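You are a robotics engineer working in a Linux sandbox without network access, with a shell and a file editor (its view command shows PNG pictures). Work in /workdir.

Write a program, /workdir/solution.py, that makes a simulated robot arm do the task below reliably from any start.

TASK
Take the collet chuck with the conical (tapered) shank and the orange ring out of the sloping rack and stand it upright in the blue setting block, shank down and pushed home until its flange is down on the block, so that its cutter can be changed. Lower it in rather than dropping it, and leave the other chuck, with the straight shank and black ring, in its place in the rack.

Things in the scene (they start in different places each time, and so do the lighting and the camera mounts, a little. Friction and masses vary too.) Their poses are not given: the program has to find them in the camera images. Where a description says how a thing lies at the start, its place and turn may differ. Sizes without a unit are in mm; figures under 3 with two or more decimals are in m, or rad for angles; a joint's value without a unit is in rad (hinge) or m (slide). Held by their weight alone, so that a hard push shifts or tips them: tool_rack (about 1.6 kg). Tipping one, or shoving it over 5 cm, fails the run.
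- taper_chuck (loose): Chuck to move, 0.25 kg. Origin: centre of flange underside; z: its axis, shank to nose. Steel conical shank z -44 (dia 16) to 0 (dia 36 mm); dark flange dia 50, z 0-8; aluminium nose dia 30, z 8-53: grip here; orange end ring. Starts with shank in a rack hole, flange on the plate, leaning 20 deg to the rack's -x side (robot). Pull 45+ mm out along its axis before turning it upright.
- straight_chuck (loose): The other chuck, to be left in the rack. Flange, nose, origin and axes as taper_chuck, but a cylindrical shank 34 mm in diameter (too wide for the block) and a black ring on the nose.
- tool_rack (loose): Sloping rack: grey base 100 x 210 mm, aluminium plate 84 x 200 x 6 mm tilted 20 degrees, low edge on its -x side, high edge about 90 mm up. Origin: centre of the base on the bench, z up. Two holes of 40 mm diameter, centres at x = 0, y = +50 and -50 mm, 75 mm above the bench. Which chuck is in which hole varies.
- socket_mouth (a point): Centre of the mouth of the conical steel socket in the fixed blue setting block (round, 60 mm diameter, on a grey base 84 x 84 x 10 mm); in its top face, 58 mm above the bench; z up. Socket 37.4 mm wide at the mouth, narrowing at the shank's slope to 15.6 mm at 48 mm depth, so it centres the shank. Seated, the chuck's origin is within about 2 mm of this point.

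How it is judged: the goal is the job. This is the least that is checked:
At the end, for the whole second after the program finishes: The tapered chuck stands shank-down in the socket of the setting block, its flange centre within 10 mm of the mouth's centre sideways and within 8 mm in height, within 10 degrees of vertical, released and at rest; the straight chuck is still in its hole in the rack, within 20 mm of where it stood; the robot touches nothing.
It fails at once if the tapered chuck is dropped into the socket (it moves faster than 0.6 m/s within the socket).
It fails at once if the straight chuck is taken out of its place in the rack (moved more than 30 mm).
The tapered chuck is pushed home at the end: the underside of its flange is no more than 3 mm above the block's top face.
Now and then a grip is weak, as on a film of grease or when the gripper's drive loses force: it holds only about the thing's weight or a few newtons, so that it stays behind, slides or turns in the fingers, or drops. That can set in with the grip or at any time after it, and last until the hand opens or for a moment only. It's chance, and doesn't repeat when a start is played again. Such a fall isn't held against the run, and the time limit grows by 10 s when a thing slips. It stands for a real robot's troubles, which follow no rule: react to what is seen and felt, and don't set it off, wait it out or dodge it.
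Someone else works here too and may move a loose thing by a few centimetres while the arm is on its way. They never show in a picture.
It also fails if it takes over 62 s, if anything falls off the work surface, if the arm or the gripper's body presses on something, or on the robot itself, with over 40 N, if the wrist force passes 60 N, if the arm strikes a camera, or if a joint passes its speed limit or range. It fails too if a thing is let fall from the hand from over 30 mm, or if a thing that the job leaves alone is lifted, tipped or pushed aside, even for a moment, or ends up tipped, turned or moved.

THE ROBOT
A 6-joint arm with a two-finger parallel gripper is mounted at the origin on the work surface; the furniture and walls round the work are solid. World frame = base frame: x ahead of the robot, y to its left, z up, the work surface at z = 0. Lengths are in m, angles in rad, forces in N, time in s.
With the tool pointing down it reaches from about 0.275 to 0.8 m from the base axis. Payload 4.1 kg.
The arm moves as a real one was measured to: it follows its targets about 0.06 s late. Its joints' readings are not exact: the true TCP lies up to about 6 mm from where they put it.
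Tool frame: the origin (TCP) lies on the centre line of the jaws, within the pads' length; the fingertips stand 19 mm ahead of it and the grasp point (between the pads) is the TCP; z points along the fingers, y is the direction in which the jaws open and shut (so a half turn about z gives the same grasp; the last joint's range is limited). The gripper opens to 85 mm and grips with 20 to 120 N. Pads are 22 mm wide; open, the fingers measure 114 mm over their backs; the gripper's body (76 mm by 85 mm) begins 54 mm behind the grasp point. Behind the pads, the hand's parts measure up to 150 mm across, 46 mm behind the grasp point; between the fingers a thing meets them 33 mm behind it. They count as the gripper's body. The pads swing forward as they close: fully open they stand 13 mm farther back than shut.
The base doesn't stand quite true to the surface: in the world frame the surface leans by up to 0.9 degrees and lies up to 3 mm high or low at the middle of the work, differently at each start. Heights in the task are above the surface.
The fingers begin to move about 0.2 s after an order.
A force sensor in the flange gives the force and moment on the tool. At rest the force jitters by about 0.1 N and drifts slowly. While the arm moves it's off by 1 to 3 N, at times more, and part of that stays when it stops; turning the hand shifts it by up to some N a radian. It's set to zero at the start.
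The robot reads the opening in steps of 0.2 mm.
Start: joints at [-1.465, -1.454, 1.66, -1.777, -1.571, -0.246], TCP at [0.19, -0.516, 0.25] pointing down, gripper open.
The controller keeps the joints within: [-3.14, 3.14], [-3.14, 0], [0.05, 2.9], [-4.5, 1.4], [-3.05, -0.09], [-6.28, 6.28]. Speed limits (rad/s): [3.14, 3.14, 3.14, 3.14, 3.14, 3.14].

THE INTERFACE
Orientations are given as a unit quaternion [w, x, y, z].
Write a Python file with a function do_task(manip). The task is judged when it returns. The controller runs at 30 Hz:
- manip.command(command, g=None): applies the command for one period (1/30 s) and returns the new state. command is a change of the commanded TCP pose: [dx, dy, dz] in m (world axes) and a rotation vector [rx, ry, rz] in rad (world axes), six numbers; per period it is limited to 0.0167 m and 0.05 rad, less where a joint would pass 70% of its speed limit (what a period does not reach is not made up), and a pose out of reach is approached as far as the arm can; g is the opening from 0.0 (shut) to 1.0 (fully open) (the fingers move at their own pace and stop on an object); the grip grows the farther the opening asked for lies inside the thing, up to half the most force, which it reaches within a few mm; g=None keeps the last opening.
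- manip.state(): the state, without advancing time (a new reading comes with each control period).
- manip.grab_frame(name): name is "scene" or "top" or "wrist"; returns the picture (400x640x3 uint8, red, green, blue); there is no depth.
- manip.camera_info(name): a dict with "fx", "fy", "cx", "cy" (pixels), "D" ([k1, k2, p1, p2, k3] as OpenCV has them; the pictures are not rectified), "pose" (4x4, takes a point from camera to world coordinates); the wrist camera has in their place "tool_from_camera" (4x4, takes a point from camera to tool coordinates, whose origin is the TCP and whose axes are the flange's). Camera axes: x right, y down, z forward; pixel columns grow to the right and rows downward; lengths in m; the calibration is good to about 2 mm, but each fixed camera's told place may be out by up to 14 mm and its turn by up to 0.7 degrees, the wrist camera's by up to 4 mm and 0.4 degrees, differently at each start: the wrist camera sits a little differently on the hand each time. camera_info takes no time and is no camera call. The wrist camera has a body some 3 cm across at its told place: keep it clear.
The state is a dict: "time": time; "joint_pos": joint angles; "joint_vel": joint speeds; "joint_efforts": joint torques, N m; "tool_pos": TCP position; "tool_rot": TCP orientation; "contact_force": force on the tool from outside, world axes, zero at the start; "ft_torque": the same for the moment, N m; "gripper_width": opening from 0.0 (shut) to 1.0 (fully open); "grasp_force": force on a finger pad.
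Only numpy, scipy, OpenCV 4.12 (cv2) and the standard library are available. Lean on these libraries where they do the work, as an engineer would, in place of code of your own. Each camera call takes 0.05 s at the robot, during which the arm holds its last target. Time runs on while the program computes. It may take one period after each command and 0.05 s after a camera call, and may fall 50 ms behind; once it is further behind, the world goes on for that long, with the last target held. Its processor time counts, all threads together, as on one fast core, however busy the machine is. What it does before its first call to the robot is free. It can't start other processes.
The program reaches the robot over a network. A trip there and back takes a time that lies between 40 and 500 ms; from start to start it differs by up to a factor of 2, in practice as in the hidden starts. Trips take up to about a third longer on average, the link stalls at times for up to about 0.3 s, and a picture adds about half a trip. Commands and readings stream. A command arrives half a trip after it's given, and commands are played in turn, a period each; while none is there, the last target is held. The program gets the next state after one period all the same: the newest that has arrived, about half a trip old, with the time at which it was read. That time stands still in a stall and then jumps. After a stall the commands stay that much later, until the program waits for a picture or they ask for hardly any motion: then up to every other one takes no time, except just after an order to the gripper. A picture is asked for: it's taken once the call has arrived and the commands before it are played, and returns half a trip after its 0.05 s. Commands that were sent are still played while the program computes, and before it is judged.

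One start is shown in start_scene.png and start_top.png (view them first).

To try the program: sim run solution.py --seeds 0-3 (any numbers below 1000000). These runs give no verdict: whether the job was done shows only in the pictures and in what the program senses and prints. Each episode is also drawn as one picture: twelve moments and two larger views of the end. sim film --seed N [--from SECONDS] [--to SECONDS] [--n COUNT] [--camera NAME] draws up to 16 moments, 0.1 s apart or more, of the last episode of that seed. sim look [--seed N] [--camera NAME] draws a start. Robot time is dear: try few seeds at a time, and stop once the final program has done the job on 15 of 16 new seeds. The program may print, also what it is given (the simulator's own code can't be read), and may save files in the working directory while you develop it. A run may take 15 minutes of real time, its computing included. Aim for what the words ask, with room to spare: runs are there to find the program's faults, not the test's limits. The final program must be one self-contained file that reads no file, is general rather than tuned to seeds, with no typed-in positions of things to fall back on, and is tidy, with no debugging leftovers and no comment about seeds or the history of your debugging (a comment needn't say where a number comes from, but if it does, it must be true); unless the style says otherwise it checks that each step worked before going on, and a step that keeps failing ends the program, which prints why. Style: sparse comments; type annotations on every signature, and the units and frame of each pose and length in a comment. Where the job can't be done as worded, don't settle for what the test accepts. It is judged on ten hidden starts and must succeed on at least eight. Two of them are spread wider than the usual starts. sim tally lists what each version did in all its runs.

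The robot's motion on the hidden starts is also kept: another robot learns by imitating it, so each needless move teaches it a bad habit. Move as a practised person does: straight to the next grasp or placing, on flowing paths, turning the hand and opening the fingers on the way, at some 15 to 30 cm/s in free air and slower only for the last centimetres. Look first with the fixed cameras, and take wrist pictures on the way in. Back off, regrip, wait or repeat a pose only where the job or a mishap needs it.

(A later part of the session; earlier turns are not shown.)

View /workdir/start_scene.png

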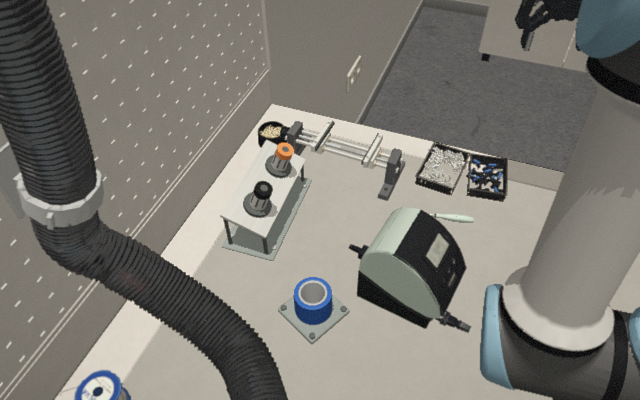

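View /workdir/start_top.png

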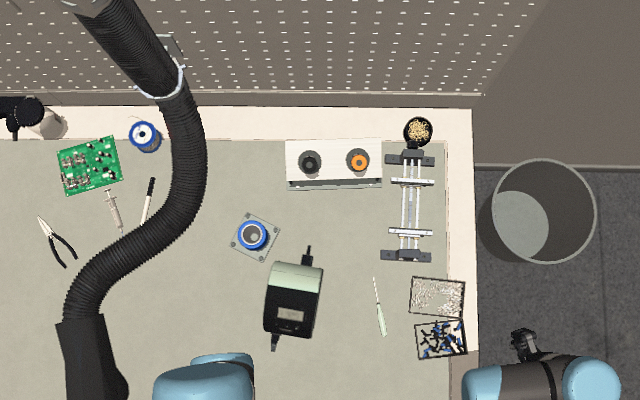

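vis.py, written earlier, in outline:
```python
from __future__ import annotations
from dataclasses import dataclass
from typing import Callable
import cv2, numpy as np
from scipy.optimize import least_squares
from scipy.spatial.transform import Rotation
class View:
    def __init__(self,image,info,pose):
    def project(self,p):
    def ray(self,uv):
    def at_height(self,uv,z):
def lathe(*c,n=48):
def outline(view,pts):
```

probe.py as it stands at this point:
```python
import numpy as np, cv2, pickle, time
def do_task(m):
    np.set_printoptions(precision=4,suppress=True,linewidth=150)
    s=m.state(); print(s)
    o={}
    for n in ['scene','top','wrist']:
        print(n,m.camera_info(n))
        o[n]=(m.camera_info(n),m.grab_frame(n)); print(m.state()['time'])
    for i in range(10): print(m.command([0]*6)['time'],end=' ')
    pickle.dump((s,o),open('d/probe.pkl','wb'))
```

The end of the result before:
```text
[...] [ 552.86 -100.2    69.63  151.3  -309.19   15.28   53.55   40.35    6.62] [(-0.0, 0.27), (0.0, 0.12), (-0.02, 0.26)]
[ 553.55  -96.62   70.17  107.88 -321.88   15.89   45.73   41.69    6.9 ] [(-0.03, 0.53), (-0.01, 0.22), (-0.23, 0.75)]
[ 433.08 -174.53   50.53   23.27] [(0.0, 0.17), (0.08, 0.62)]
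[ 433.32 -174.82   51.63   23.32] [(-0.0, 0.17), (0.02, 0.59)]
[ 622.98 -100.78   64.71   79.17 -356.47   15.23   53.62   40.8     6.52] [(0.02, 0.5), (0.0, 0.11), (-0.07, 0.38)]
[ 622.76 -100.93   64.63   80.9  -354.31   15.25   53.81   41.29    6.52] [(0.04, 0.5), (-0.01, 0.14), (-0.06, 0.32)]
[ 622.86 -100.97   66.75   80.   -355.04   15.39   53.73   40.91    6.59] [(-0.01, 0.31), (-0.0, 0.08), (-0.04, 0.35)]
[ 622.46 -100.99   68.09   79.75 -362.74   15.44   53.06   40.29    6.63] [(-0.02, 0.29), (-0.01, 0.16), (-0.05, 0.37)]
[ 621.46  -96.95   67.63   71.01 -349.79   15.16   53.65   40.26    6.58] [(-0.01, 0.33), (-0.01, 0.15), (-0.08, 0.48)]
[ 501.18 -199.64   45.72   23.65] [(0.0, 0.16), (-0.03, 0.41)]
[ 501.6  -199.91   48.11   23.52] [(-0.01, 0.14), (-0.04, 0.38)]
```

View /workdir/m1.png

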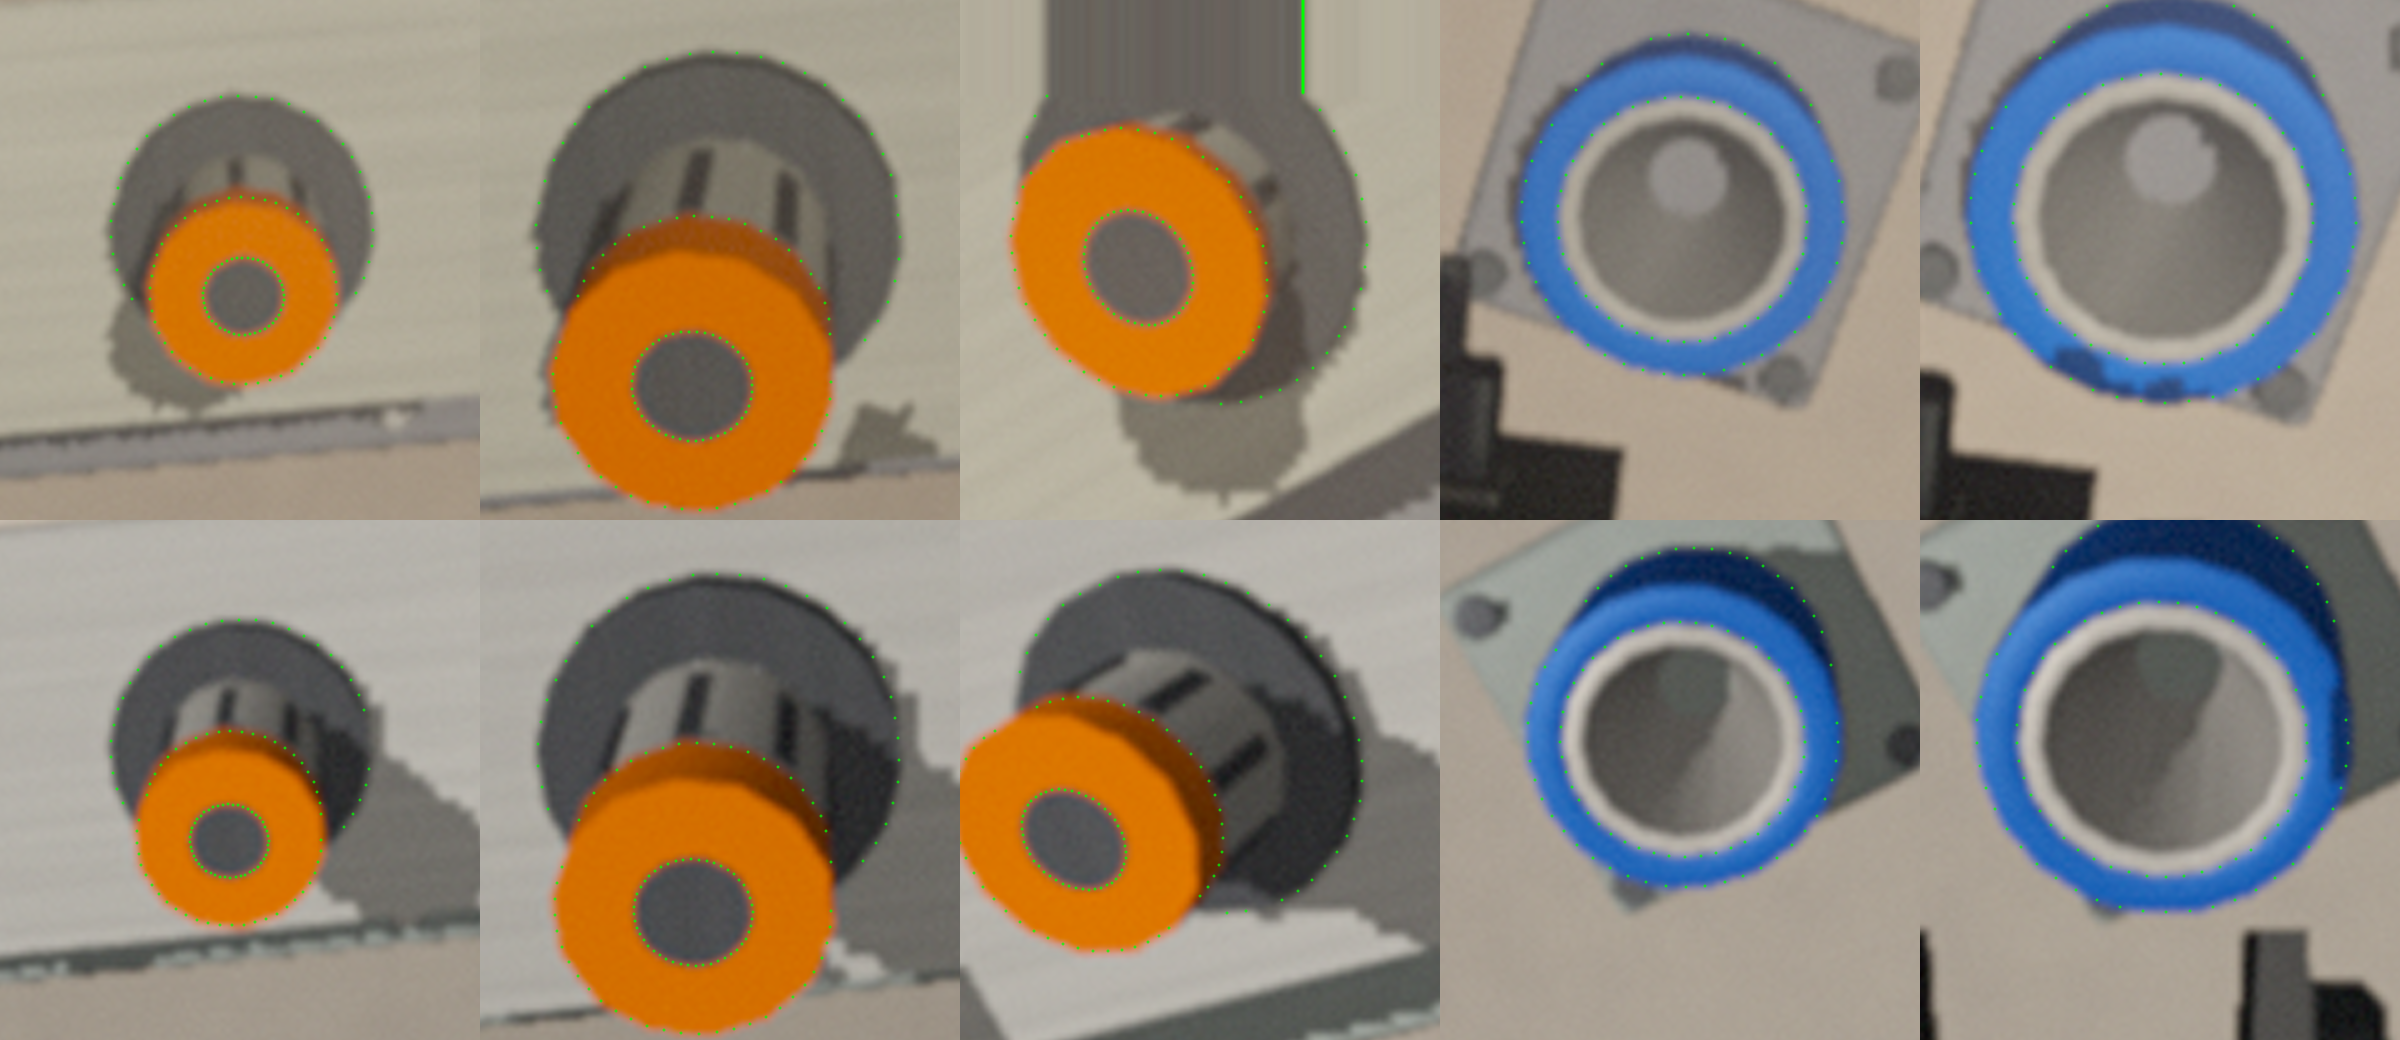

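```bash
cd /workdir; mkdir -p w; for s in $(seq 0 23); do f=$(sim look --seed $s --camera wrist | awk '{print $2}'); cp $f w/$s.png; done
python3 -c "
import cv2,numpy as np
I=[cv2.imread(f'w/{i}.png')[235:385,110:430] for i in range(24)]
cv2.imwrite('m1.png',np.vstack([np.hstack(I[6*k:6*k+6]) for k in range(4)]))
"
```

View /workdir/m1.png

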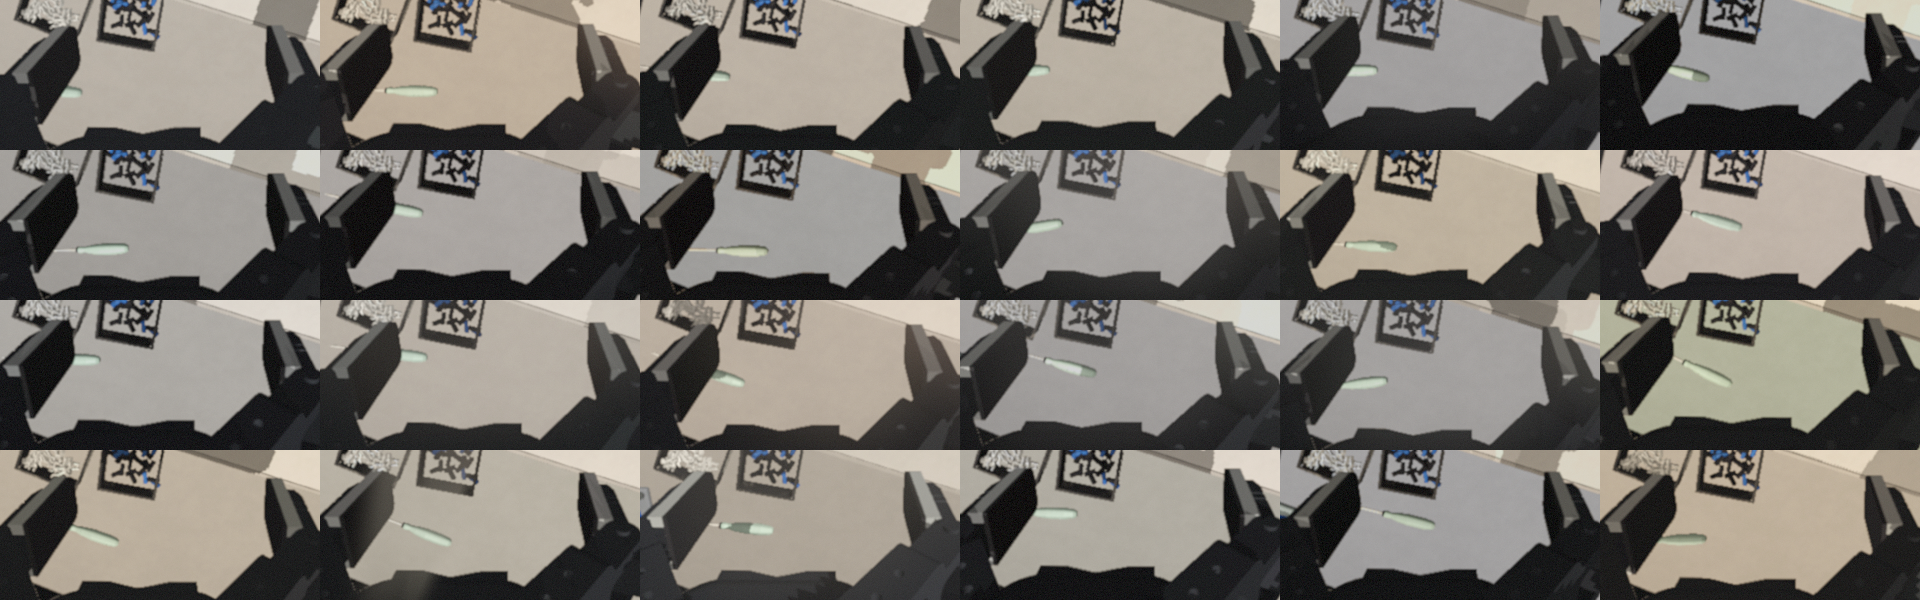

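```bash
cd /workdir; cat > cal3.py <<'E'
from vis import *
import pickle,sys
np.set_printoptions(precision=2,suppress=True,linewidth=150)
s,o=pickle.load(open('d/probe.pkl','rb'));c=o['wrist'][0]
def run(Y,Z,X):
  segs=[(( X+.016,-Y,Z),(X+.005,-Y,Z)),((X,-Y,Z-.008),(X,-Y,Z-.03)),((X+.005,Y,Z),(X+.016,Y,Z)),((X,Y,Z-.02),(X,Y,Z-.008))]
  P=np.vstack([np.linspace(a,b,10) for a,b in segs]);T=np.repeat([np.subtract(b,a) for a,b in segs],10,0)
  A=[];I=[]
  for k in range(24):
    v=View(cv2.imread(f'w/{k}.png')[...,::-1].copy(),c,c['tool_from_camera'])
    d=v.project(P+T*.01)-v.project(P);n=np.c_[d[:,1],-d[:,0]];n/=np.linalg.norm(n,axis=1,keepdims=True)
    x=np.zeros(3)
    for reach in (14,6,3,2):
        uv=v.project(P-x);off,st,ok=edges(v,'dark',uv,n,reach);t=uv+n*off[:,None]
        r=least_squares(lambda x:((v.project(P-x)-t)*n).sum(1)[ok],x,loss='soft_l1',f_scale=.3,x_scale=1e-3);x=r.x
    A.append(np.r_[x*1e3,r.fun.std()])
    im=cv2.resize(v.image[...,::-1],None,fx=3,fy=3)
    for u in v.project(P-x): cv2.circle(im,tuple(int(a) for a in u*3+1.5),1,(0,255,0),-1)
    I.append(im[720:1140,360:1260])
  A=np.array(A);print(A.T,A.mean(0),A.std(0));cv2.imwrite('m1.png',np.vstack([np.hstack(I[:2]),np.hstack(I[19:21])]))
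run(.0425,.006,-.011)
run(.0435,.006,-.011)
E
python3 cal3.py
```

View /workdir/m1.png

```text
[[ 1.18  0.57  1.59 -1.34 -1.55 -4.   -0.98 -0.93 -0.38 -0.86  1.35  1.9  -2.53 -0.97  0.74 -1.67  1.07 -3.72  0.93 -0.22 -1.07 -2.42  0.49 -0.41]
 [-1.63  2.32 -0.83 -0.5  -0.43 -1.27 -1.58  0.69  1.09 -1.87  2.07 -1.41 -0.05 -2.25 -1.21  3.29  0.43  0.38 -0.87  1.72 -0.51 -0.44 -0.89 -0.66]
 [ 3.55  2.24  1.28  3.54 -1.22  0.12  5.08  2.6   2.42  2.61  0.21  0.38  4.23  3.26  2.55  4.35  3.59  4.25  4.6   1.83  3.18  2.71  0.79  4.97]
 [ 0.3   0.45  0.32  0.38  0.41  0.24  0.21  0.55  0.35  0.24  0.32  0.44  0.37  0.22  0.31  0.24  0.43  0.38  0.33  0.53  0.37  0.26  0.2   0.36]] [-0.55 -0.18  2.63  0.34] [1.57 1.4  1.64 0.09]
[[ 3.21  2.62  3.65  0.65  0.5  -2.13  1.01  1.08  1.6   1.12  3.38  3.95 -0.57  1.05  2.75  0.32  3.08 -1.83  3.01  1.81  0.89 -0.45  2.5   1.52]
 [-1.18  2.84 -0.37 -0.04  0.04 -0.82 -1.14  1.14  1.61 -1.44  2.62 -0.96  0.43 -1.81 -0.76  3.84  0.93  0.89 -0.41  2.23 -0.04  0.03 -0.42 -0.18]
 [ 0.57 -0.87 -1.72  0.43 -4.3  -2.9   2.11 -1.04 -0.51 -0.35 -2.94 -2.65  1.29  0.26 -0.46  1.33  0.65  1.28  1.7  -1.17  0.19 -0.27 -2.25  2.04]
 [ 0.28  0.47  0.33  0.48  0.39  0.26  0.31  0.76  0.36  0.21  0.28  0.39  0.38  0.2   0.27  0.27  0.41  0.46  0.28  0.5   0.34  0.27  0.22  0.39]] [ 1.45  0.29 -0.4   0.35] [1.61 1.43 1.69 0.12]
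```

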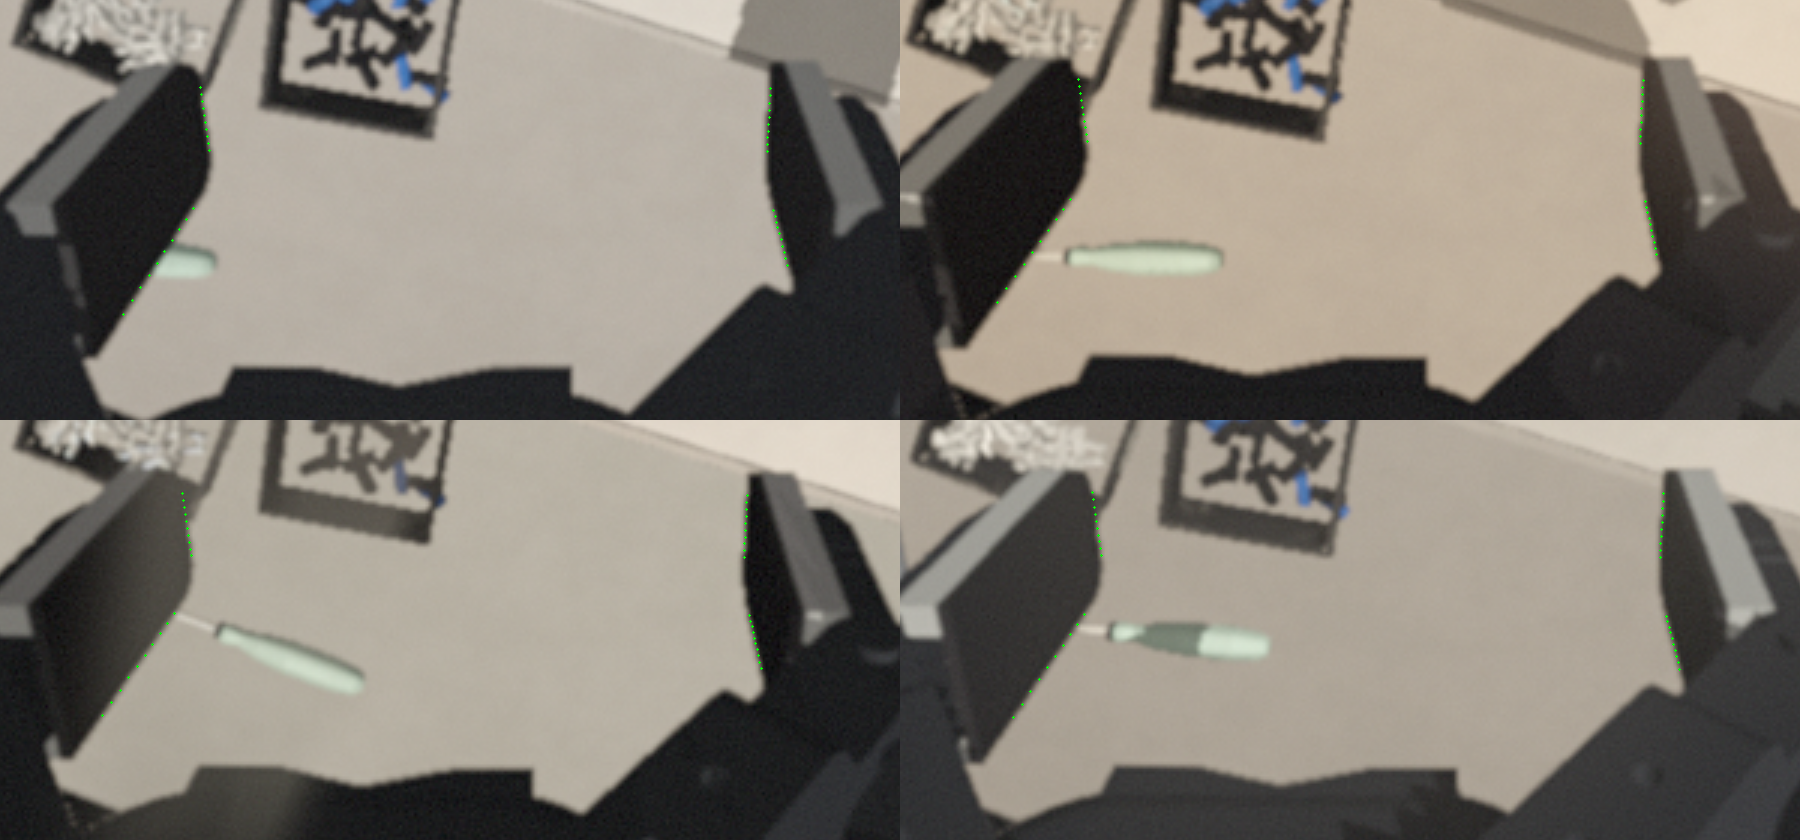

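```bash
cd /workdir; cat > solution.py <<'E'
"""Move the tapered collet chuck from the sloping rack into the setting block.

Lengths are in m, angles in rad, forces in N, times in s and picture
coordinates in px. Poses are in the world frame unless marked otherwise.
"""
from __future__ import annotations

from dataclasses import dataclass
from typing import Any, Callable, Sequence

import cv2
import numpy as np
from scipy.optimize import least_squares
from scipy.spatial.transform import Rotation

Array = np.ndarray

PERIOD = 1 / 30  # s
UP = np.array([0.0, 0.0, 1.0])
FULL_OPENING = 0.085  # m

# Chuck frame (m): origin under the flange, z from shank to nose.
NOSE_TOP = 0.0535
NOSE_WIDTH = 0.030
SHANK_LENGTH = 0.044
GRIP_HEIGHT = 0.033

RACK_LEAN = np.radians(20)
RACK_RING_HEIGHT = 0.122  # m above the bench
MOUTH_HEIGHT = 0.058  # m above the bench
CARRY_HEIGHT = 0.150  # m, shank tip above the bench


class StepFailed(Exception):
    pass


def unit(vector: Array) -> Array:
    return vector / np.linalg.norm(vector, axis=-1, keepdims=True)


def swing(start: Array, end: Array) -> Rotation:
    """Shortest rotation from one direction to another."""
    return Rotation.align_vectors(end, start)[0]


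def lathe(*circles: tuple[float, float]) -> Array:
    """Points on circles (radius, z in m) about an object's z axis."""
    angle = np.linspace(0, 2 * np.pi, 40, endpoint=False)
    return np.vstack([np.c_[r * np.cos(angle), r * np.sin(angle), np.full(40, z)] for r, z in circles])


@dataclass
class Pose:
    pos: Array  # m
    rot: Rotation

    @property
    def axis(self) -> Array:
        return self.rot.apply(UP)

    def apply(self, points: Array) -> Array:
        return self.rot.apply(points) + self.pos

    def along(self, distance: float) -> Pose:
        """This pose shifted along its own z axis (m)."""
        return Pose(self.pos + distance * self.axis, self.rot)

    def inv(self) -> Pose:
        return Pose(-self.rot.inv().apply(self.pos), self.rot.inv())

    def __mul__(self, other: Pose) -> Pose:
        return Pose(self.apply(other.pos), self.rot * other.rot)


def pose_of(matrix: Array) -> Pose:
    return Pose(np.array(matrix)[:3, 3], Rotation.from_matrix(np.array(matrix)[:3, :3]))


# ---------------------------------------------------------------- vision


class View:
    """A picture and the pose of the camera that took it."""

    def __init__(self, image: Array, info: dict[str, Any], camera: Pose) -> None:
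        self.image = image
        self.camera = camera
        self.focal = info["fx"]
        self.matrix = np.array([[info["fx"], 0, info["cx"]], [0, info["fy"], info["cy"]], [0, 0, 1]])
        self.distortion = np.asarray(info["D"], float)
        self.hsv = cv2.cvtColor(image, cv2.COLOR_RGB2HSV)
        red, green, blue = cv2.split(cv2.GaussianBlur(image.astype(np.float32), (0, 0), 0.6))
        self.layers = {"warm": red - blue, "cool": blue - red, "dark": (red + green + blue) / -3}

    def project(self, points: Array) -> Array:
        local = (points - self.camera.pos) @ self.camera.rot.as_matrix()
        return cv2.projectPoints(local, np.zeros(3), np.zeros(3), self.matrix, self.distortion)[0][:, 0]

    def at_height(self, pixels: Array, height: float) -> Array:
        """Points (m) where the pixels' rays meet the level z = height (m)."""
        flat = cv2.undistortPoints(np.asarray(pixels, float).reshape(-1, 1, 2), self.matrix, self.distortion)
        rays = self.camera.rot.apply(np.c_[flat[:, 0], np.ones(len(flat))])
        return self.camera.pos + rays * (height - self.camera.pos[2]) / rays[:, 2:]

    def scale(self, point: Array) -> float:
        """Pixels per metre at a point."""
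        return self.focal / float((point - self.camera.pos) @ self.camera.axis)

    def edges(self, layer: str, pixels: Array, normals: Array, reach: float) -> tuple[Array, Array]:
        """Offset (px) of the layer's steepest fall along each normal, and whether there is one."""
        steps = np.arange(-reach - 1, reach + 1.1, 0.5)
        grid = (pixels[:, None] + normals[:, None] * steps[:, None]).astype(np.float32)
        profile = cv2.remap(self.layers[layer], grid, None, cv2.INTER_CUBIC, borderMode=cv2.BORDER_REPLICATE)
        fall = profile[:, :-2] - profile[:, 2:]
        peak = fall[:, 1:-1].argmax(axis=1) + 1
        before, top, after = (fall[np.arange(len(peak)), peak + k] for k in (-1, 0, 1))
        offset = steps[peak + 1] + 0.25 * (before - after) / np.minimum(before - 2 * top + after, -1e-6)
        return offset, (top > 3) & (top >= before) & (top >= after)


@dataclass
class Part:
    """A convex part: its points (m, object frame), the layer it stands out in, and what may hide it."""

    points: Array
    layer: str
    covers: tuple[Array, ...] = ()


NOSE = lathe((0.0165, 0.008), (0.0165, 0.055))
RING = Part(lathe((0.0151, 0.0405), (0.0151, NOSE_TOP)), "warm")
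BORE = Part(lathe((0.0065, NOSE_TOP)), "cool")
FLANGE = Part(lathe((0.0247, 0.0), (0.0247, 0.008)), "dark", (NOSE,))
CHUCK = (RING, BORE, FLANGE)
BLOCK = (Part(lathe((0.0230, 0.0)), "warm"), Part(lathe((0.0297, 0.0)), "cool"))
# Silhouette edges of the fully open pads, clockwise in the wrist picture (m, tool frame).
PAD_EDGES = np.array([
    [[0.005, -0.0428, 0.0043], [-0.006, -0.0428, 0.0043]],
    [[-0.011, -0.0428, -0.004], [-0.011, -0.0428, -0.026]],
    [[-0.006, 0.0428, 0.0043], [0.005, 0.0428, 0.0043]],
    [[-0.011, 0.0428, -0.016], [-0.011, 0.0428, -0.004]],
])


def outline(view: View, part: Part, pose: Pose, covers: Sequence[Array]) -> tuple[Array, Array, Array]:
    """A part's visible outline: points (m, object frame), pixels and outward normals."""
    pixels = view.project(pose.apply(part.points))
    hull = cv2.convexHull(pixels.astype(np.float32), returnPoints=False)[:, 0]
    points, pixels = part.points[hull], pixels[hull]
    sides = unit(np.roll(pixels, -1, axis=0) - pixels)
    normals = unit(sides + np.roll(sides, 1, axis=0))[:, ::-1] * [1, -1]
    seen = np.all((pixels > 3) & (pixels < np.array(view.image.shape[1::-1]) - 4), axis=1)
    for cover in [*map(pose.apply, part.covers), *covers]:
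        polygon = cv2.convexHull(view.project(cover).astype(np.float32))
        seen &= [cv2.pointPolygonTest(polygon, pixel, False) < 0 for pixel in pixels.tolist()]
    return points[seen], pixels[seen], normals[seen]


def fit(view: View, parts: Sequence[Part], guess: Pose, spread: Sequence[float], reach: float,
        covers: Sequence[Array] = ()) -> tuple[Pose, float]:
    """Fit a round object's outlines to the picture; also gives the share of them that match.

    spread: how far the guess may be out in x, y, z (m) and in tilt (rad).
    reach: how far (m) to search for an edge. covers: point sets (m) that stand in front.
    """
    sigma = np.array([*spread, spread[3]])

    def placed(x: Array) -> Pose:
        return Pose(guess.pos + x[:3] * sigma[:3], guess.rot * Rotation.from_rotvec([*(x[3:] * sigma[3:]), 0]))

    def misfit(x: Array) -> Array:
        return np.r_[((view.project(placed(x).apply(points)) - targets) * normals).sum(axis=1), x]

    x = np.zeros(5)
    for pixel_reach in np.geomspace(max(reach * view.scale(guess.pos), 2), 2, 4).round():
        matches = []
        for part in parts:
            points, pixels, normals = outline(view, part, placed(x), covers)
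            if len(points):
                offset, found = view.edges(part.layer, pixels, normals, pixel_reach)
                matches.append((points, pixels + normals * offset[:, None], normals, found))
        if sum(match[3].sum() for match in matches) < 20:
            return guess, 0.0
        points, targets, normals, found = map(np.concatenate, zip(*matches))
        points, targets, normals = points[found], targets[found], normals[found]
        result = least_squares(misfit, x, loss="soft_l1", f_scale=0.3, max_nfev=10)
        x = result.x
    return placed(x), float(np.sum(np.abs(result.fun[:-5]) < 0.8) / len(found))


def mount_error(view: View, tool: Pose) -> Array | None:
    """How far (m, tool frame) the wrist camera sits from where the view puts it, seen on the open pads."""
    points = np.vstack([np.linspace(start, end, 10) for start, end in PAD_EDGES])
    ends = view.project(tool.apply(PAD_EDGES.reshape(-1, 3)))
    normals = np.repeat(unit(ends[1::2] - ends[::2])[:, ::-1] * [1, -1], 10, axis=0)

    def misfit(shift: Array) -> Array:
        return ((view.project(tool.apply(points - shift)) - targets) * normals).sum(axis=1)

    shift = np.zeros(3)
    for reach in (12, 5, 2):
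        pixels = view.project(tool.apply(points - shift))
        offset, found = view.edges("dark", pixels, normals, reach)
        targets = pixels + normals * offset[:, None]
        shift = least_squares(lambda s: misfit(s) * found, shift, loss="soft_l1", f_scale=0.3, x_scale=1e-3).x
    matched = (found & (np.abs(misfit(shift)) < 1.2)).reshape(-1, 10).mean(axis=1)
    return shift if matched.min() >= 0.5 and np.linalg.norm(shift) < 0.008 else None


def find_ring(view: View) -> Array | None:
    """Pixel at the middle of the orange ring."""
    mask = cv2.inRange(view.hsv, (4, 120, 90), (21, 255, 255))
    mask = cv2.morphologyEx(mask, cv2.MORPH_OPEN, np.ones((3, 3), np.uint8))
    count, _, stats, centres = cv2.connectedComponentsWithStats(mask)
    if count < 2 or stats[1:, cv2.CC_STAT_AREA].max() < 30:
        return None
    return centres[1 + stats[1:, cv2.CC_STAT_AREA].argmax()]


def chuck_at(ring: Array, axis: Array) -> Pose:
    """Chuck pose from the middle of its ring (m) and its axis."""
    return Pose(ring - 0.050 * axis, swing(UP, axis))


def leaning(yaw: float) -> Array:
    """Axis of a chuck in a rack turned by yaw (rad) about world z."""
    return Rotation.from_euler("yz", [-RACK_LEAN, yaw]).apply(UP)


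def find_racked_chuck(view: View) -> Pose | None:
    """Rough pose of the chuck, with the rack's turn taken from its neighbour 0.1 m away."""
    pixel = find_ring(view)
    if pixel is None:
        return None
    ring = view.at_height(pixel, RACK_RING_HEIGHT)[0]
    yaws = np.radians(np.arange(-70, 71, 2))
    scores = []
    for yaw in yaws:
        chuck = chuck_at(ring, leaning(yaw))
        across = np.array([-np.sin(yaw), np.cos(yaw), 0])
        inside, outside = (chuck.apply(lathe((radius, 0.004))) for radius in (0.021, 0.029))
        contrast = []
        for shift in (0.0, 0.1, -0.1):
            grid = view.project(np.vstack([inside, outside]) + shift * across).astype(np.float32)
            dark = cv2.remap(view.layers["dark"], grid.reshape(2, -1, 2), None, cv2.INTER_LINEAR)
            contrast.append(np.percentile(dark[0] - dark[1], 30))
        scores.append(contrast[0] + max(contrast[1:]))
    return chuck_at(ring, leaning(yaws[np.argmax(scores)]))


def find_block(view: View) -> Array | None:
    """Rough socket mouth (m): a blue ring of the block's size round a hole darker than itself."""
    mask = cv2.inRange(view.hsv, (100, 90, 50), (125, 255, 255))
    mask = cv2.morphologyEx(mask, cv2.MORPH_CLOSE, np.ones((3, 3), np.uint8))
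    contours, tree = cv2.findContours(mask, cv2.RETR_CCOMP, cv2.CHAIN_APPROX_NONE)
    candidates = []
    for contour, links in zip(contours, tree[0] if contours else []):
        if links[3] < 0 or len(contour) < 30:
            continue
        points = view.at_height(contour, MOUTH_HEIGHT)
        centre = points.mean(axis=0)
        size_error = np.abs(np.linalg.norm(points - centre, axis=1) - 0.024).mean()
        grid = view.project(centre + lathe((0.013, 0.0), (0.026, 0.0))).astype(np.float32)
        hole, face = np.median(cv2.remap(view.hsv[..., 2], grid.reshape(2, -1, 2), None, cv2.INTER_LINEAR), axis=1)
        if size_error < 0.005:
            candidates.append((hole / max(face, 1) + size_error / 0.01, centre))
    return min(candidates, key=lambda candidate: candidate[0])[1] if candidates else None


# ---------------------------------------------------------------- motion


class Arm:
    """Streams smooth paths to the robot and keeps its newest state."""

    def __init__(self, manip: Any) -> None:
        self.manip = manip
        self.state = manip.state()
        self.target = self.tool
        self.mount_shift = np.zeros(3)  # m, tool frame

    @property
    def tool(self) -> Pose:
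        return Pose(np.array(self.state["tool_pos"]), Rotation.from_quat(self.state["tool_rot"], scalar_first=True))

    @property
    def force(self) -> Array:
        return np.array(self.state["contact_force"])

    @property
    def opening(self) -> float:
        """Gap between the pads (m)."""
        return self.state["gripper_width"] * FULL_OPENING

    def step(self, target: Pose, opening: float | None = None) -> None:
        turn = (target.rot * self.target.rot.inv()).as_rotvec()
        grip = None if opening is None else opening / FULL_OPENING
        self.state = self.manip.command(np.r_[target.pos - self.target.pos, turn], grip)
        self.target = target

    def move(self, *legs: tuple[Pose, float], blend: float = 0.5, opening: float | None = None,
             stop: Callable[[], bool] | None = None) -> bool:
        """Flow through (pose, speed in m/s) legs, rounded over blend (s); False if stop cut it short."""
        start = self.target
        knots, times = [np.r_[start.pos, 0, 0, 0]], [0.0]
        for pose, speed in legs:
            knots.append(np.r_[pose.pos, (pose.rot * start.rot.inv()).as_rotvec()])
            change = knots[-1] - knots[-2]
            times.append(times[-1] + max(np.linalg.norm(change[:3]) / speed, np.linalg.norm(change[3:]) / 0.9, 1e-3))
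        window = np.hanning(round(blend / PERIOD) + 2)[1:-1]
        clock = np.arange(2 - len(window), times[-1] / PERIOD + len(window)) * PERIOD
        path = np.column_stack([np.convolve(np.interp(clock, times, column), window / window.sum(), "valid")
                                for column in np.transpose(knots)])
        for row in path:
            self.step(Pose(row[:3], Rotation.from_rotvec(row[3:]) * start.rot), opening)
            if stop is not None and stop():
                return False
        return True

    def wait(self, seconds: float, opening: float | None = None, until: Callable[[], bool] | None = None) -> bool:
        for _ in range(round(seconds / PERIOD)):
            self.step(self.target, opening)
            if until is not None and until():
                return True
        return False

    def look(self, name: str) -> View:
        image = self.manip.grab_frame(name)
        info = self.manip.camera_info(name)
        self.state = self.manip.state()
        if name != "wrist":
            return View(image, info, pose_of(info["pose"]))
        mount = pose_of(info["tool_from_camera"])
        return View(image, info, self.tool * Pose(mount.pos + self.mount_shift, mount.rot))

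    def look_past_pads(self) -> View:
        """Wrist picture with the camera's mount corrected on the open pads."""
        view = self.look("wrist")
        shift = mount_error(view, self.tool)
        print("mount", shift)
        if shift is not None:
            self.mount_shift += shift
            view.camera.pos += self.tool.rot.apply(shift)
        return view


def grasp_pose(chuck: Pose) -> Pose:
    """TCP on the nose, fingers along the chuck's axis, wrist camera on the side it leans away from."""
    yaw = np.arctan2(-chuck.axis[1], -chuck.axis[0])
    return Pose(chuck.along(GRIP_HEIGHT).pos, swing(UP, chuck.axis) * Rotation.from_euler("xz", [np.pi, yaw]))


def do_task(manip: Any) -> None:
    np.set_printoptions(precision=4, suppress=True)
    arm = Arm(manip)
    top = arm.look("top")
    chuck, mouth = find_racked_chuck(top), find_block(top)
    print(chuck.pos, chuck.axis, mouth)
    look = grasp_pose(chuck).along(-0.13)
    arm.move((look, 0.28), blend=0.7)
    for standoff in (0.055, 0.0):
        view = arm.look_past_pads()
        if standoff:
            chuck = chuck_at(view.at_height(find_ring(view), RACK_RING_HEIGHT)[0], chuck.axis)
        chuck, score = fit(view, CHUCK, chuck, (0.02, 0.02, 0.01, 0.1), 0.005)
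        print("chuck", chuck.pos, chuck.axis, score)
        arm.move((grasp_pose(chuck).along(-standoff), 0.15 if standoff else 0.09))
    arm.wait(1.3, 0.022)
    print(arm.opening, arm.state["grasp_force"], arm.force)
    held = arm.target.inv() * chuck
    out = arm.target.along(-0.075)
    hover = Pose(np.r_[mouth[:2], CARRY_HEIGHT + SHANK_LENGTH + GRIP_HEIGHT], Rotation.from_euler("x", np.pi))
    arm.move((out, 0.13), (hover, 0.2))
    view = arm.look("wrist")
    seen, score = fit(view, CHUCK, arm.tool * held, (0.005, 0.005, 0.005, 0.1), 0.003)
    print("held", held.pos, held.axis)
    held = arm.tool.inv() * seen
    print("held", held.pos, held.axis, score)
    covers = [seen.apply(lathe((0.027, 0), (0.027, 0.008)))]
    guess = find_block(view)
    print(guess)
    if guess is None:
        pixels = np.argwhere(cv2.inRange(view.hsv, (100, 90, 50), (125, 255, 255)))[:, ::-1]
        pts = view.at_height(pixels, MOUTH_HEIGHT)
        pts = pts[np.linalg.norm(pts - mouth, axis=1) < 0.07]
        guess = np.median(pts, axis=0) - [0.008, 0, 0]
    block, score = fit(view, BLOCK, Pose(guess, Rotation.identity()), (0.02, 0.02, 0.01, 0.005), 0.008, covers)
    print("block", block.pos, score)
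    rot = swing(seen.axis, UP) * arm.target.rot
    seat = Pose(block.pos - rot.apply(held.pos), rot)
    print("seat", seat.pos)
    above = lambda h: Pose(seat.pos + h * UP, seat.rot)
    arm.move((above(0.065), 0.15))
    arm.look("wrist")
    base = arm.force
    arm.move((above(0.008), 0.05))
    arm.move((above(-0.012), 0.003), blend=0.2, stop=lambda: np.linalg.norm(arm.force - base) > 10)
    arm.wait(1.0)
    print(arm.tool.pos - seat.pos, arm.force - base)
    arm.look("wrist")
    arm.wait(1.0, 0.05)
    arm.move((above(0.08), 0.15))
    view = arm.look("wrist")
    final, score = fit(view, CHUCK, block, (0.005, 0.005, 0.005, 0.1), 0.003)
    print("final", final.pos - block.pos, final.axis, score)
E
cat > wrap.py <<'E'

_inner = do_task
def do_task(manip):
    import pickle, time, traceback
    L = {'cmd': [], 'pics': []}
    class M:
        def state(s): return manip.state()
        def camera_info(s, n): return manip.camera_info(n)
        def command(s, c, g=None):
            st = manip.command(c, g); L['cmd'].append((np.array(c), g, st)); return st
        def grab_frame(s, n):
            im = manip.grab_frame(n); L['pics'].append((n, im, manip.camera_info(n), manip.state(), len(L['cmd']))); return im
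    try: _inner(M())
    except Exception: traceback.print_exc(file=__import__('sys').stdout)
    name = 'd/r%d.pkl' % (int(L['pics'][0][1].astype(np.int64).sum()) % 100000)
    print('log', name); pickle.dump(L, open(name, 'wb'))
E
cat > t1.py <<'E'
from solution import *
import pickle,time
s,o=pickle.load(open('d/probe.pkl','rb'));c=o['top'][0]
out=[]
for i in list(range(1,13,2))+list(range(15,51,2)):
    im=cv2.imread(f'pics/look_{i}.png');t=time.process_time();v=View(im[...,::-1].copy(),c,pose_of(c['pose']))
    ch=find_racked_chuck(v);b=find_block(v);yaw=np.arctan2(-ch.axis[1],-ch.axis[0])
    print(i,ch.pos.round(3),np.degrees(yaw).round(),b.round(3),round(time.process_time()-t,3))
    a=np.array([-np.sin(yaw),np.cos(yaw),0])
    u=v.project(np.array([ch.pos+.12*a,ch.pos-.12*a,b])).round().astype(int)
    cv2.line(im,u[0],u[1],(0,255,0));cv2.circle(im,u[2],2,(0,0,255),-1);out.append(im[80:290,170:450])
cv2.imwrite('m1.png',np.vstack([np.hstack(out[6*k:6*k+6]) for k in range(4)]))
E
python3 t1.py
```

View /workdir/m1.png

```text
1 [ 0.679 -0.168  0.075] -2.0 [0.486 0.002 0.058] 0.054
3 [ 0.587 -0.082  0.075] 26.0 [ 0.469 -0.159  0.058] 0.048
5 [ 0.647 -0.089  0.075] 14.0 [ 0.533 -0.19   0.058] 0.048
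7 [ 0.657 -0.202  0.075] 14.0 [0.536 0.026 0.058] 0.046
9 [ 0.547 -0.156  0.075] -10.0 [0.426 0.011 0.058] 0.044
11 [ 0.653 -0.111  0.075] -20.0 [0.532 0.005 0.058] 0.045
15 [ 0.684 -0.123  0.075] -12.0 [ 0.598 -0.006  0.058] 0.046
17 [ 0.675 -0.116  0.075] 14.0 [ 0.508 -0.05   0.058] 0.045
19 [ 0.548 -0.049  0.075] -8.0 [0.436 0.055 0.058] 0.044
21 [ 0.617 -0.078  0.075] 20.0 [0.464 0.023 0.058] 0.047
23 [ 0.621 -0.06   0.075] 4.0 [0.441 0.061 0.058] 0.046
25 [ 0.632 -0.08   0.075] -20.0 [ 0.46  -0.231  0.058] 0.047
27 [ 0.548 -0.206  0.075] -6.0 [0.553 0.018 0.058] 0.045
29 [ 0.692 -0.085  0.075] 4.0 [ 0.494 -0.116  0.058] 0.046
31 [ 0.549 -0.008  0.075] 20.0 [ 0.447 -0.21   0.058] 0.045
33 [ 0.676 -0.104  0.075] -2.0 [ 0.428 -0.234  0.058] 0.043
35 [ 0.597 -0.164  0.075] -6.0 [ 0.47  -0.023  0.058] 0.048
37 [ 0.64  -0.01   0.075] -2.0 [ 0.504 -0.115  0.058] 0.055
39 [ 0.651 -0.034  0.075] -6.0 [ 0.523 -0.021  0.058] 0.048
41 [ 0.617 -0.112  0.075] -2.0 [ 0.468 -0.01   0.058] 0.044
43 [ 0.664 -0.064  0.075] -8.0 [ 0.424 -0.23   0.058] 0.055
45 [ 0.584 -0.055  0.075] -0.0 [0.444 0.033 0.058] 0.044
47 [ 0.507 -0.097  0.075] 8.0 [ 0.378 -0.221  0.058] 0.046
49 [ 0.655 -0.082  0.075] -8.0 [ 0.517 -0.195  0.058] 0.044
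```

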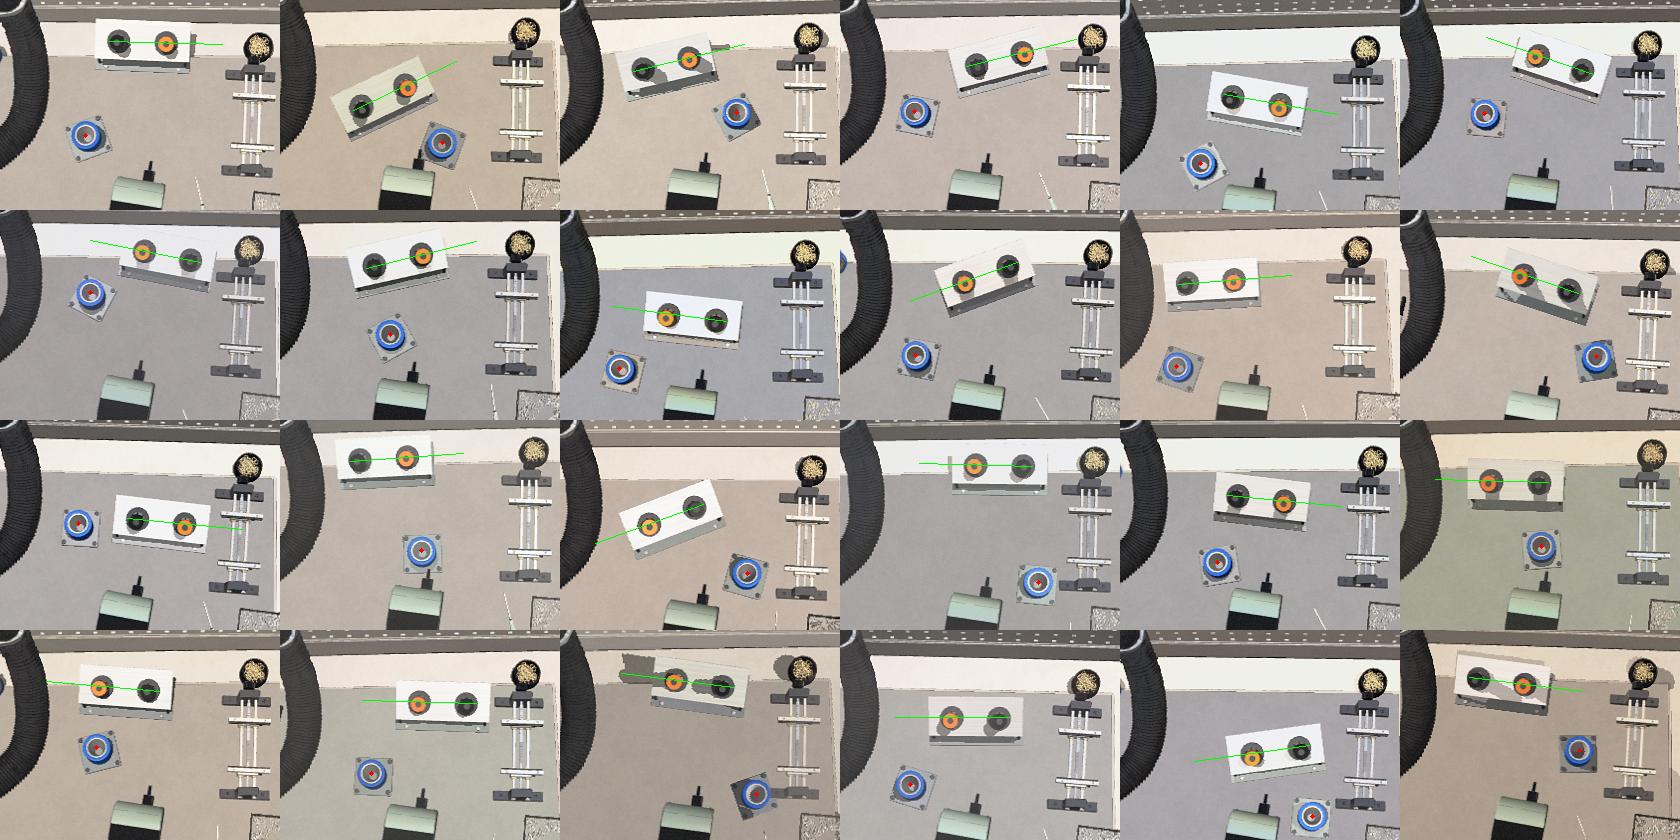

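```bash
cd /workdir; cat solution.py wrap.py > dev.py; sim run dev.py --seeds 1-2
```

```text
seed 1: ran (20.42 s)
  peaks (forces smoothed over 0.04 s; joint_speed as a share of its limit): {'wrist_N': 23.16, 'joint_speed': 0.2}
  printed:
    [ 0.5453 -0.0897  0.075 ] [-0.3074 -0.1499  0.9397] [ 0.4263 -0.164   0.058 ]
    mount [0.0013 0.0025 0.0001]
    chuck [ 0.5551 -0.1017  0.0719] [-0.2976 -0.1499  0.9429] 0.9375
    mount [-0.0001 -0.      0.    ]
    chuck [ 0.5549 -0.1024  0.0723] [-0.3004 -0.1483  0.9422] 1.0
    0.027580210772833725 59.08248245716095 [-1.1245  5.9099  4.4595]
    held [0.    0.    0.033] [ 0.  0. -1.]
    held [-0.0001 -0.0004  0.0325] [ 0.0067  0.0003 -1.    ] 0.6785714285714286
    [ 0.4361 -0.1772  0.058 ]
    block [ 0.4357 -0.1772  0.0563] 1.0
    seat [ 0.4356 -0.1776  0.0889]
    [ 0.0006 -0.0004  0.0025] [-3.8281  2.7196 24.7202]
    final [ 0.0003 -0.0001  0.0007] [0.0007 0.0014 1.    ] 0.8928571428571429
    log d/r33640.pkl
seed 2: ran (18.57 s, 0.1 s of it while the program computed)
  peaks (forces smoothed over 0.04 s; joint_speed as a share of its limit): {'wrist_N': 17.18, 'joint_speed': 0.28}
  printed:
    [ 0.6373 -0.1023  0.075 ] [-0.3345 -0.0711  0.9397] [ 0.5182 -0.2005  0.058 ]
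    mount [ 0.0024 -0.0006 -0.0015]
    chuck [ 0.6243 -0.1005  0.0707] [-0.3461 -0.079   0.9349] 0.9469026548672567
    mount [-0.     -0.0001  0.0002]
    chuck [ 0.6242 -0.1005  0.0728] [-0.3451 -0.0781  0.9353] 0.9553571428571429
    0.027580210772833725 58.81756067276001 [-2.7371  1.4082  3.2903]
    held [0.    0.    0.033] [-0.  0. -1.]
    held [ 0.0002 -0.0004  0.0318] [ 0.006   0.0019 -1.    ] 0.8214285714285714
    None
    block [ 0.5134 -0.2025  0.0637] 0.2413793103448276
    seat [ 0.513  -0.2028  0.0955]
    [-0.0013  0.0005  0.0073] [-15.6913   5.3479   7.5729]
    final [-0.0065  0.0016 -0.0084] [-0.0201 -0.0012  0.9998] 0.9107142857142857
    log d/r73748.pkl
seed 1 drawn, picture: /workdir/pics/film_5_1.png
seed 2 drawn, picture: /workdir/pics/film_5_2.png
2 run
```

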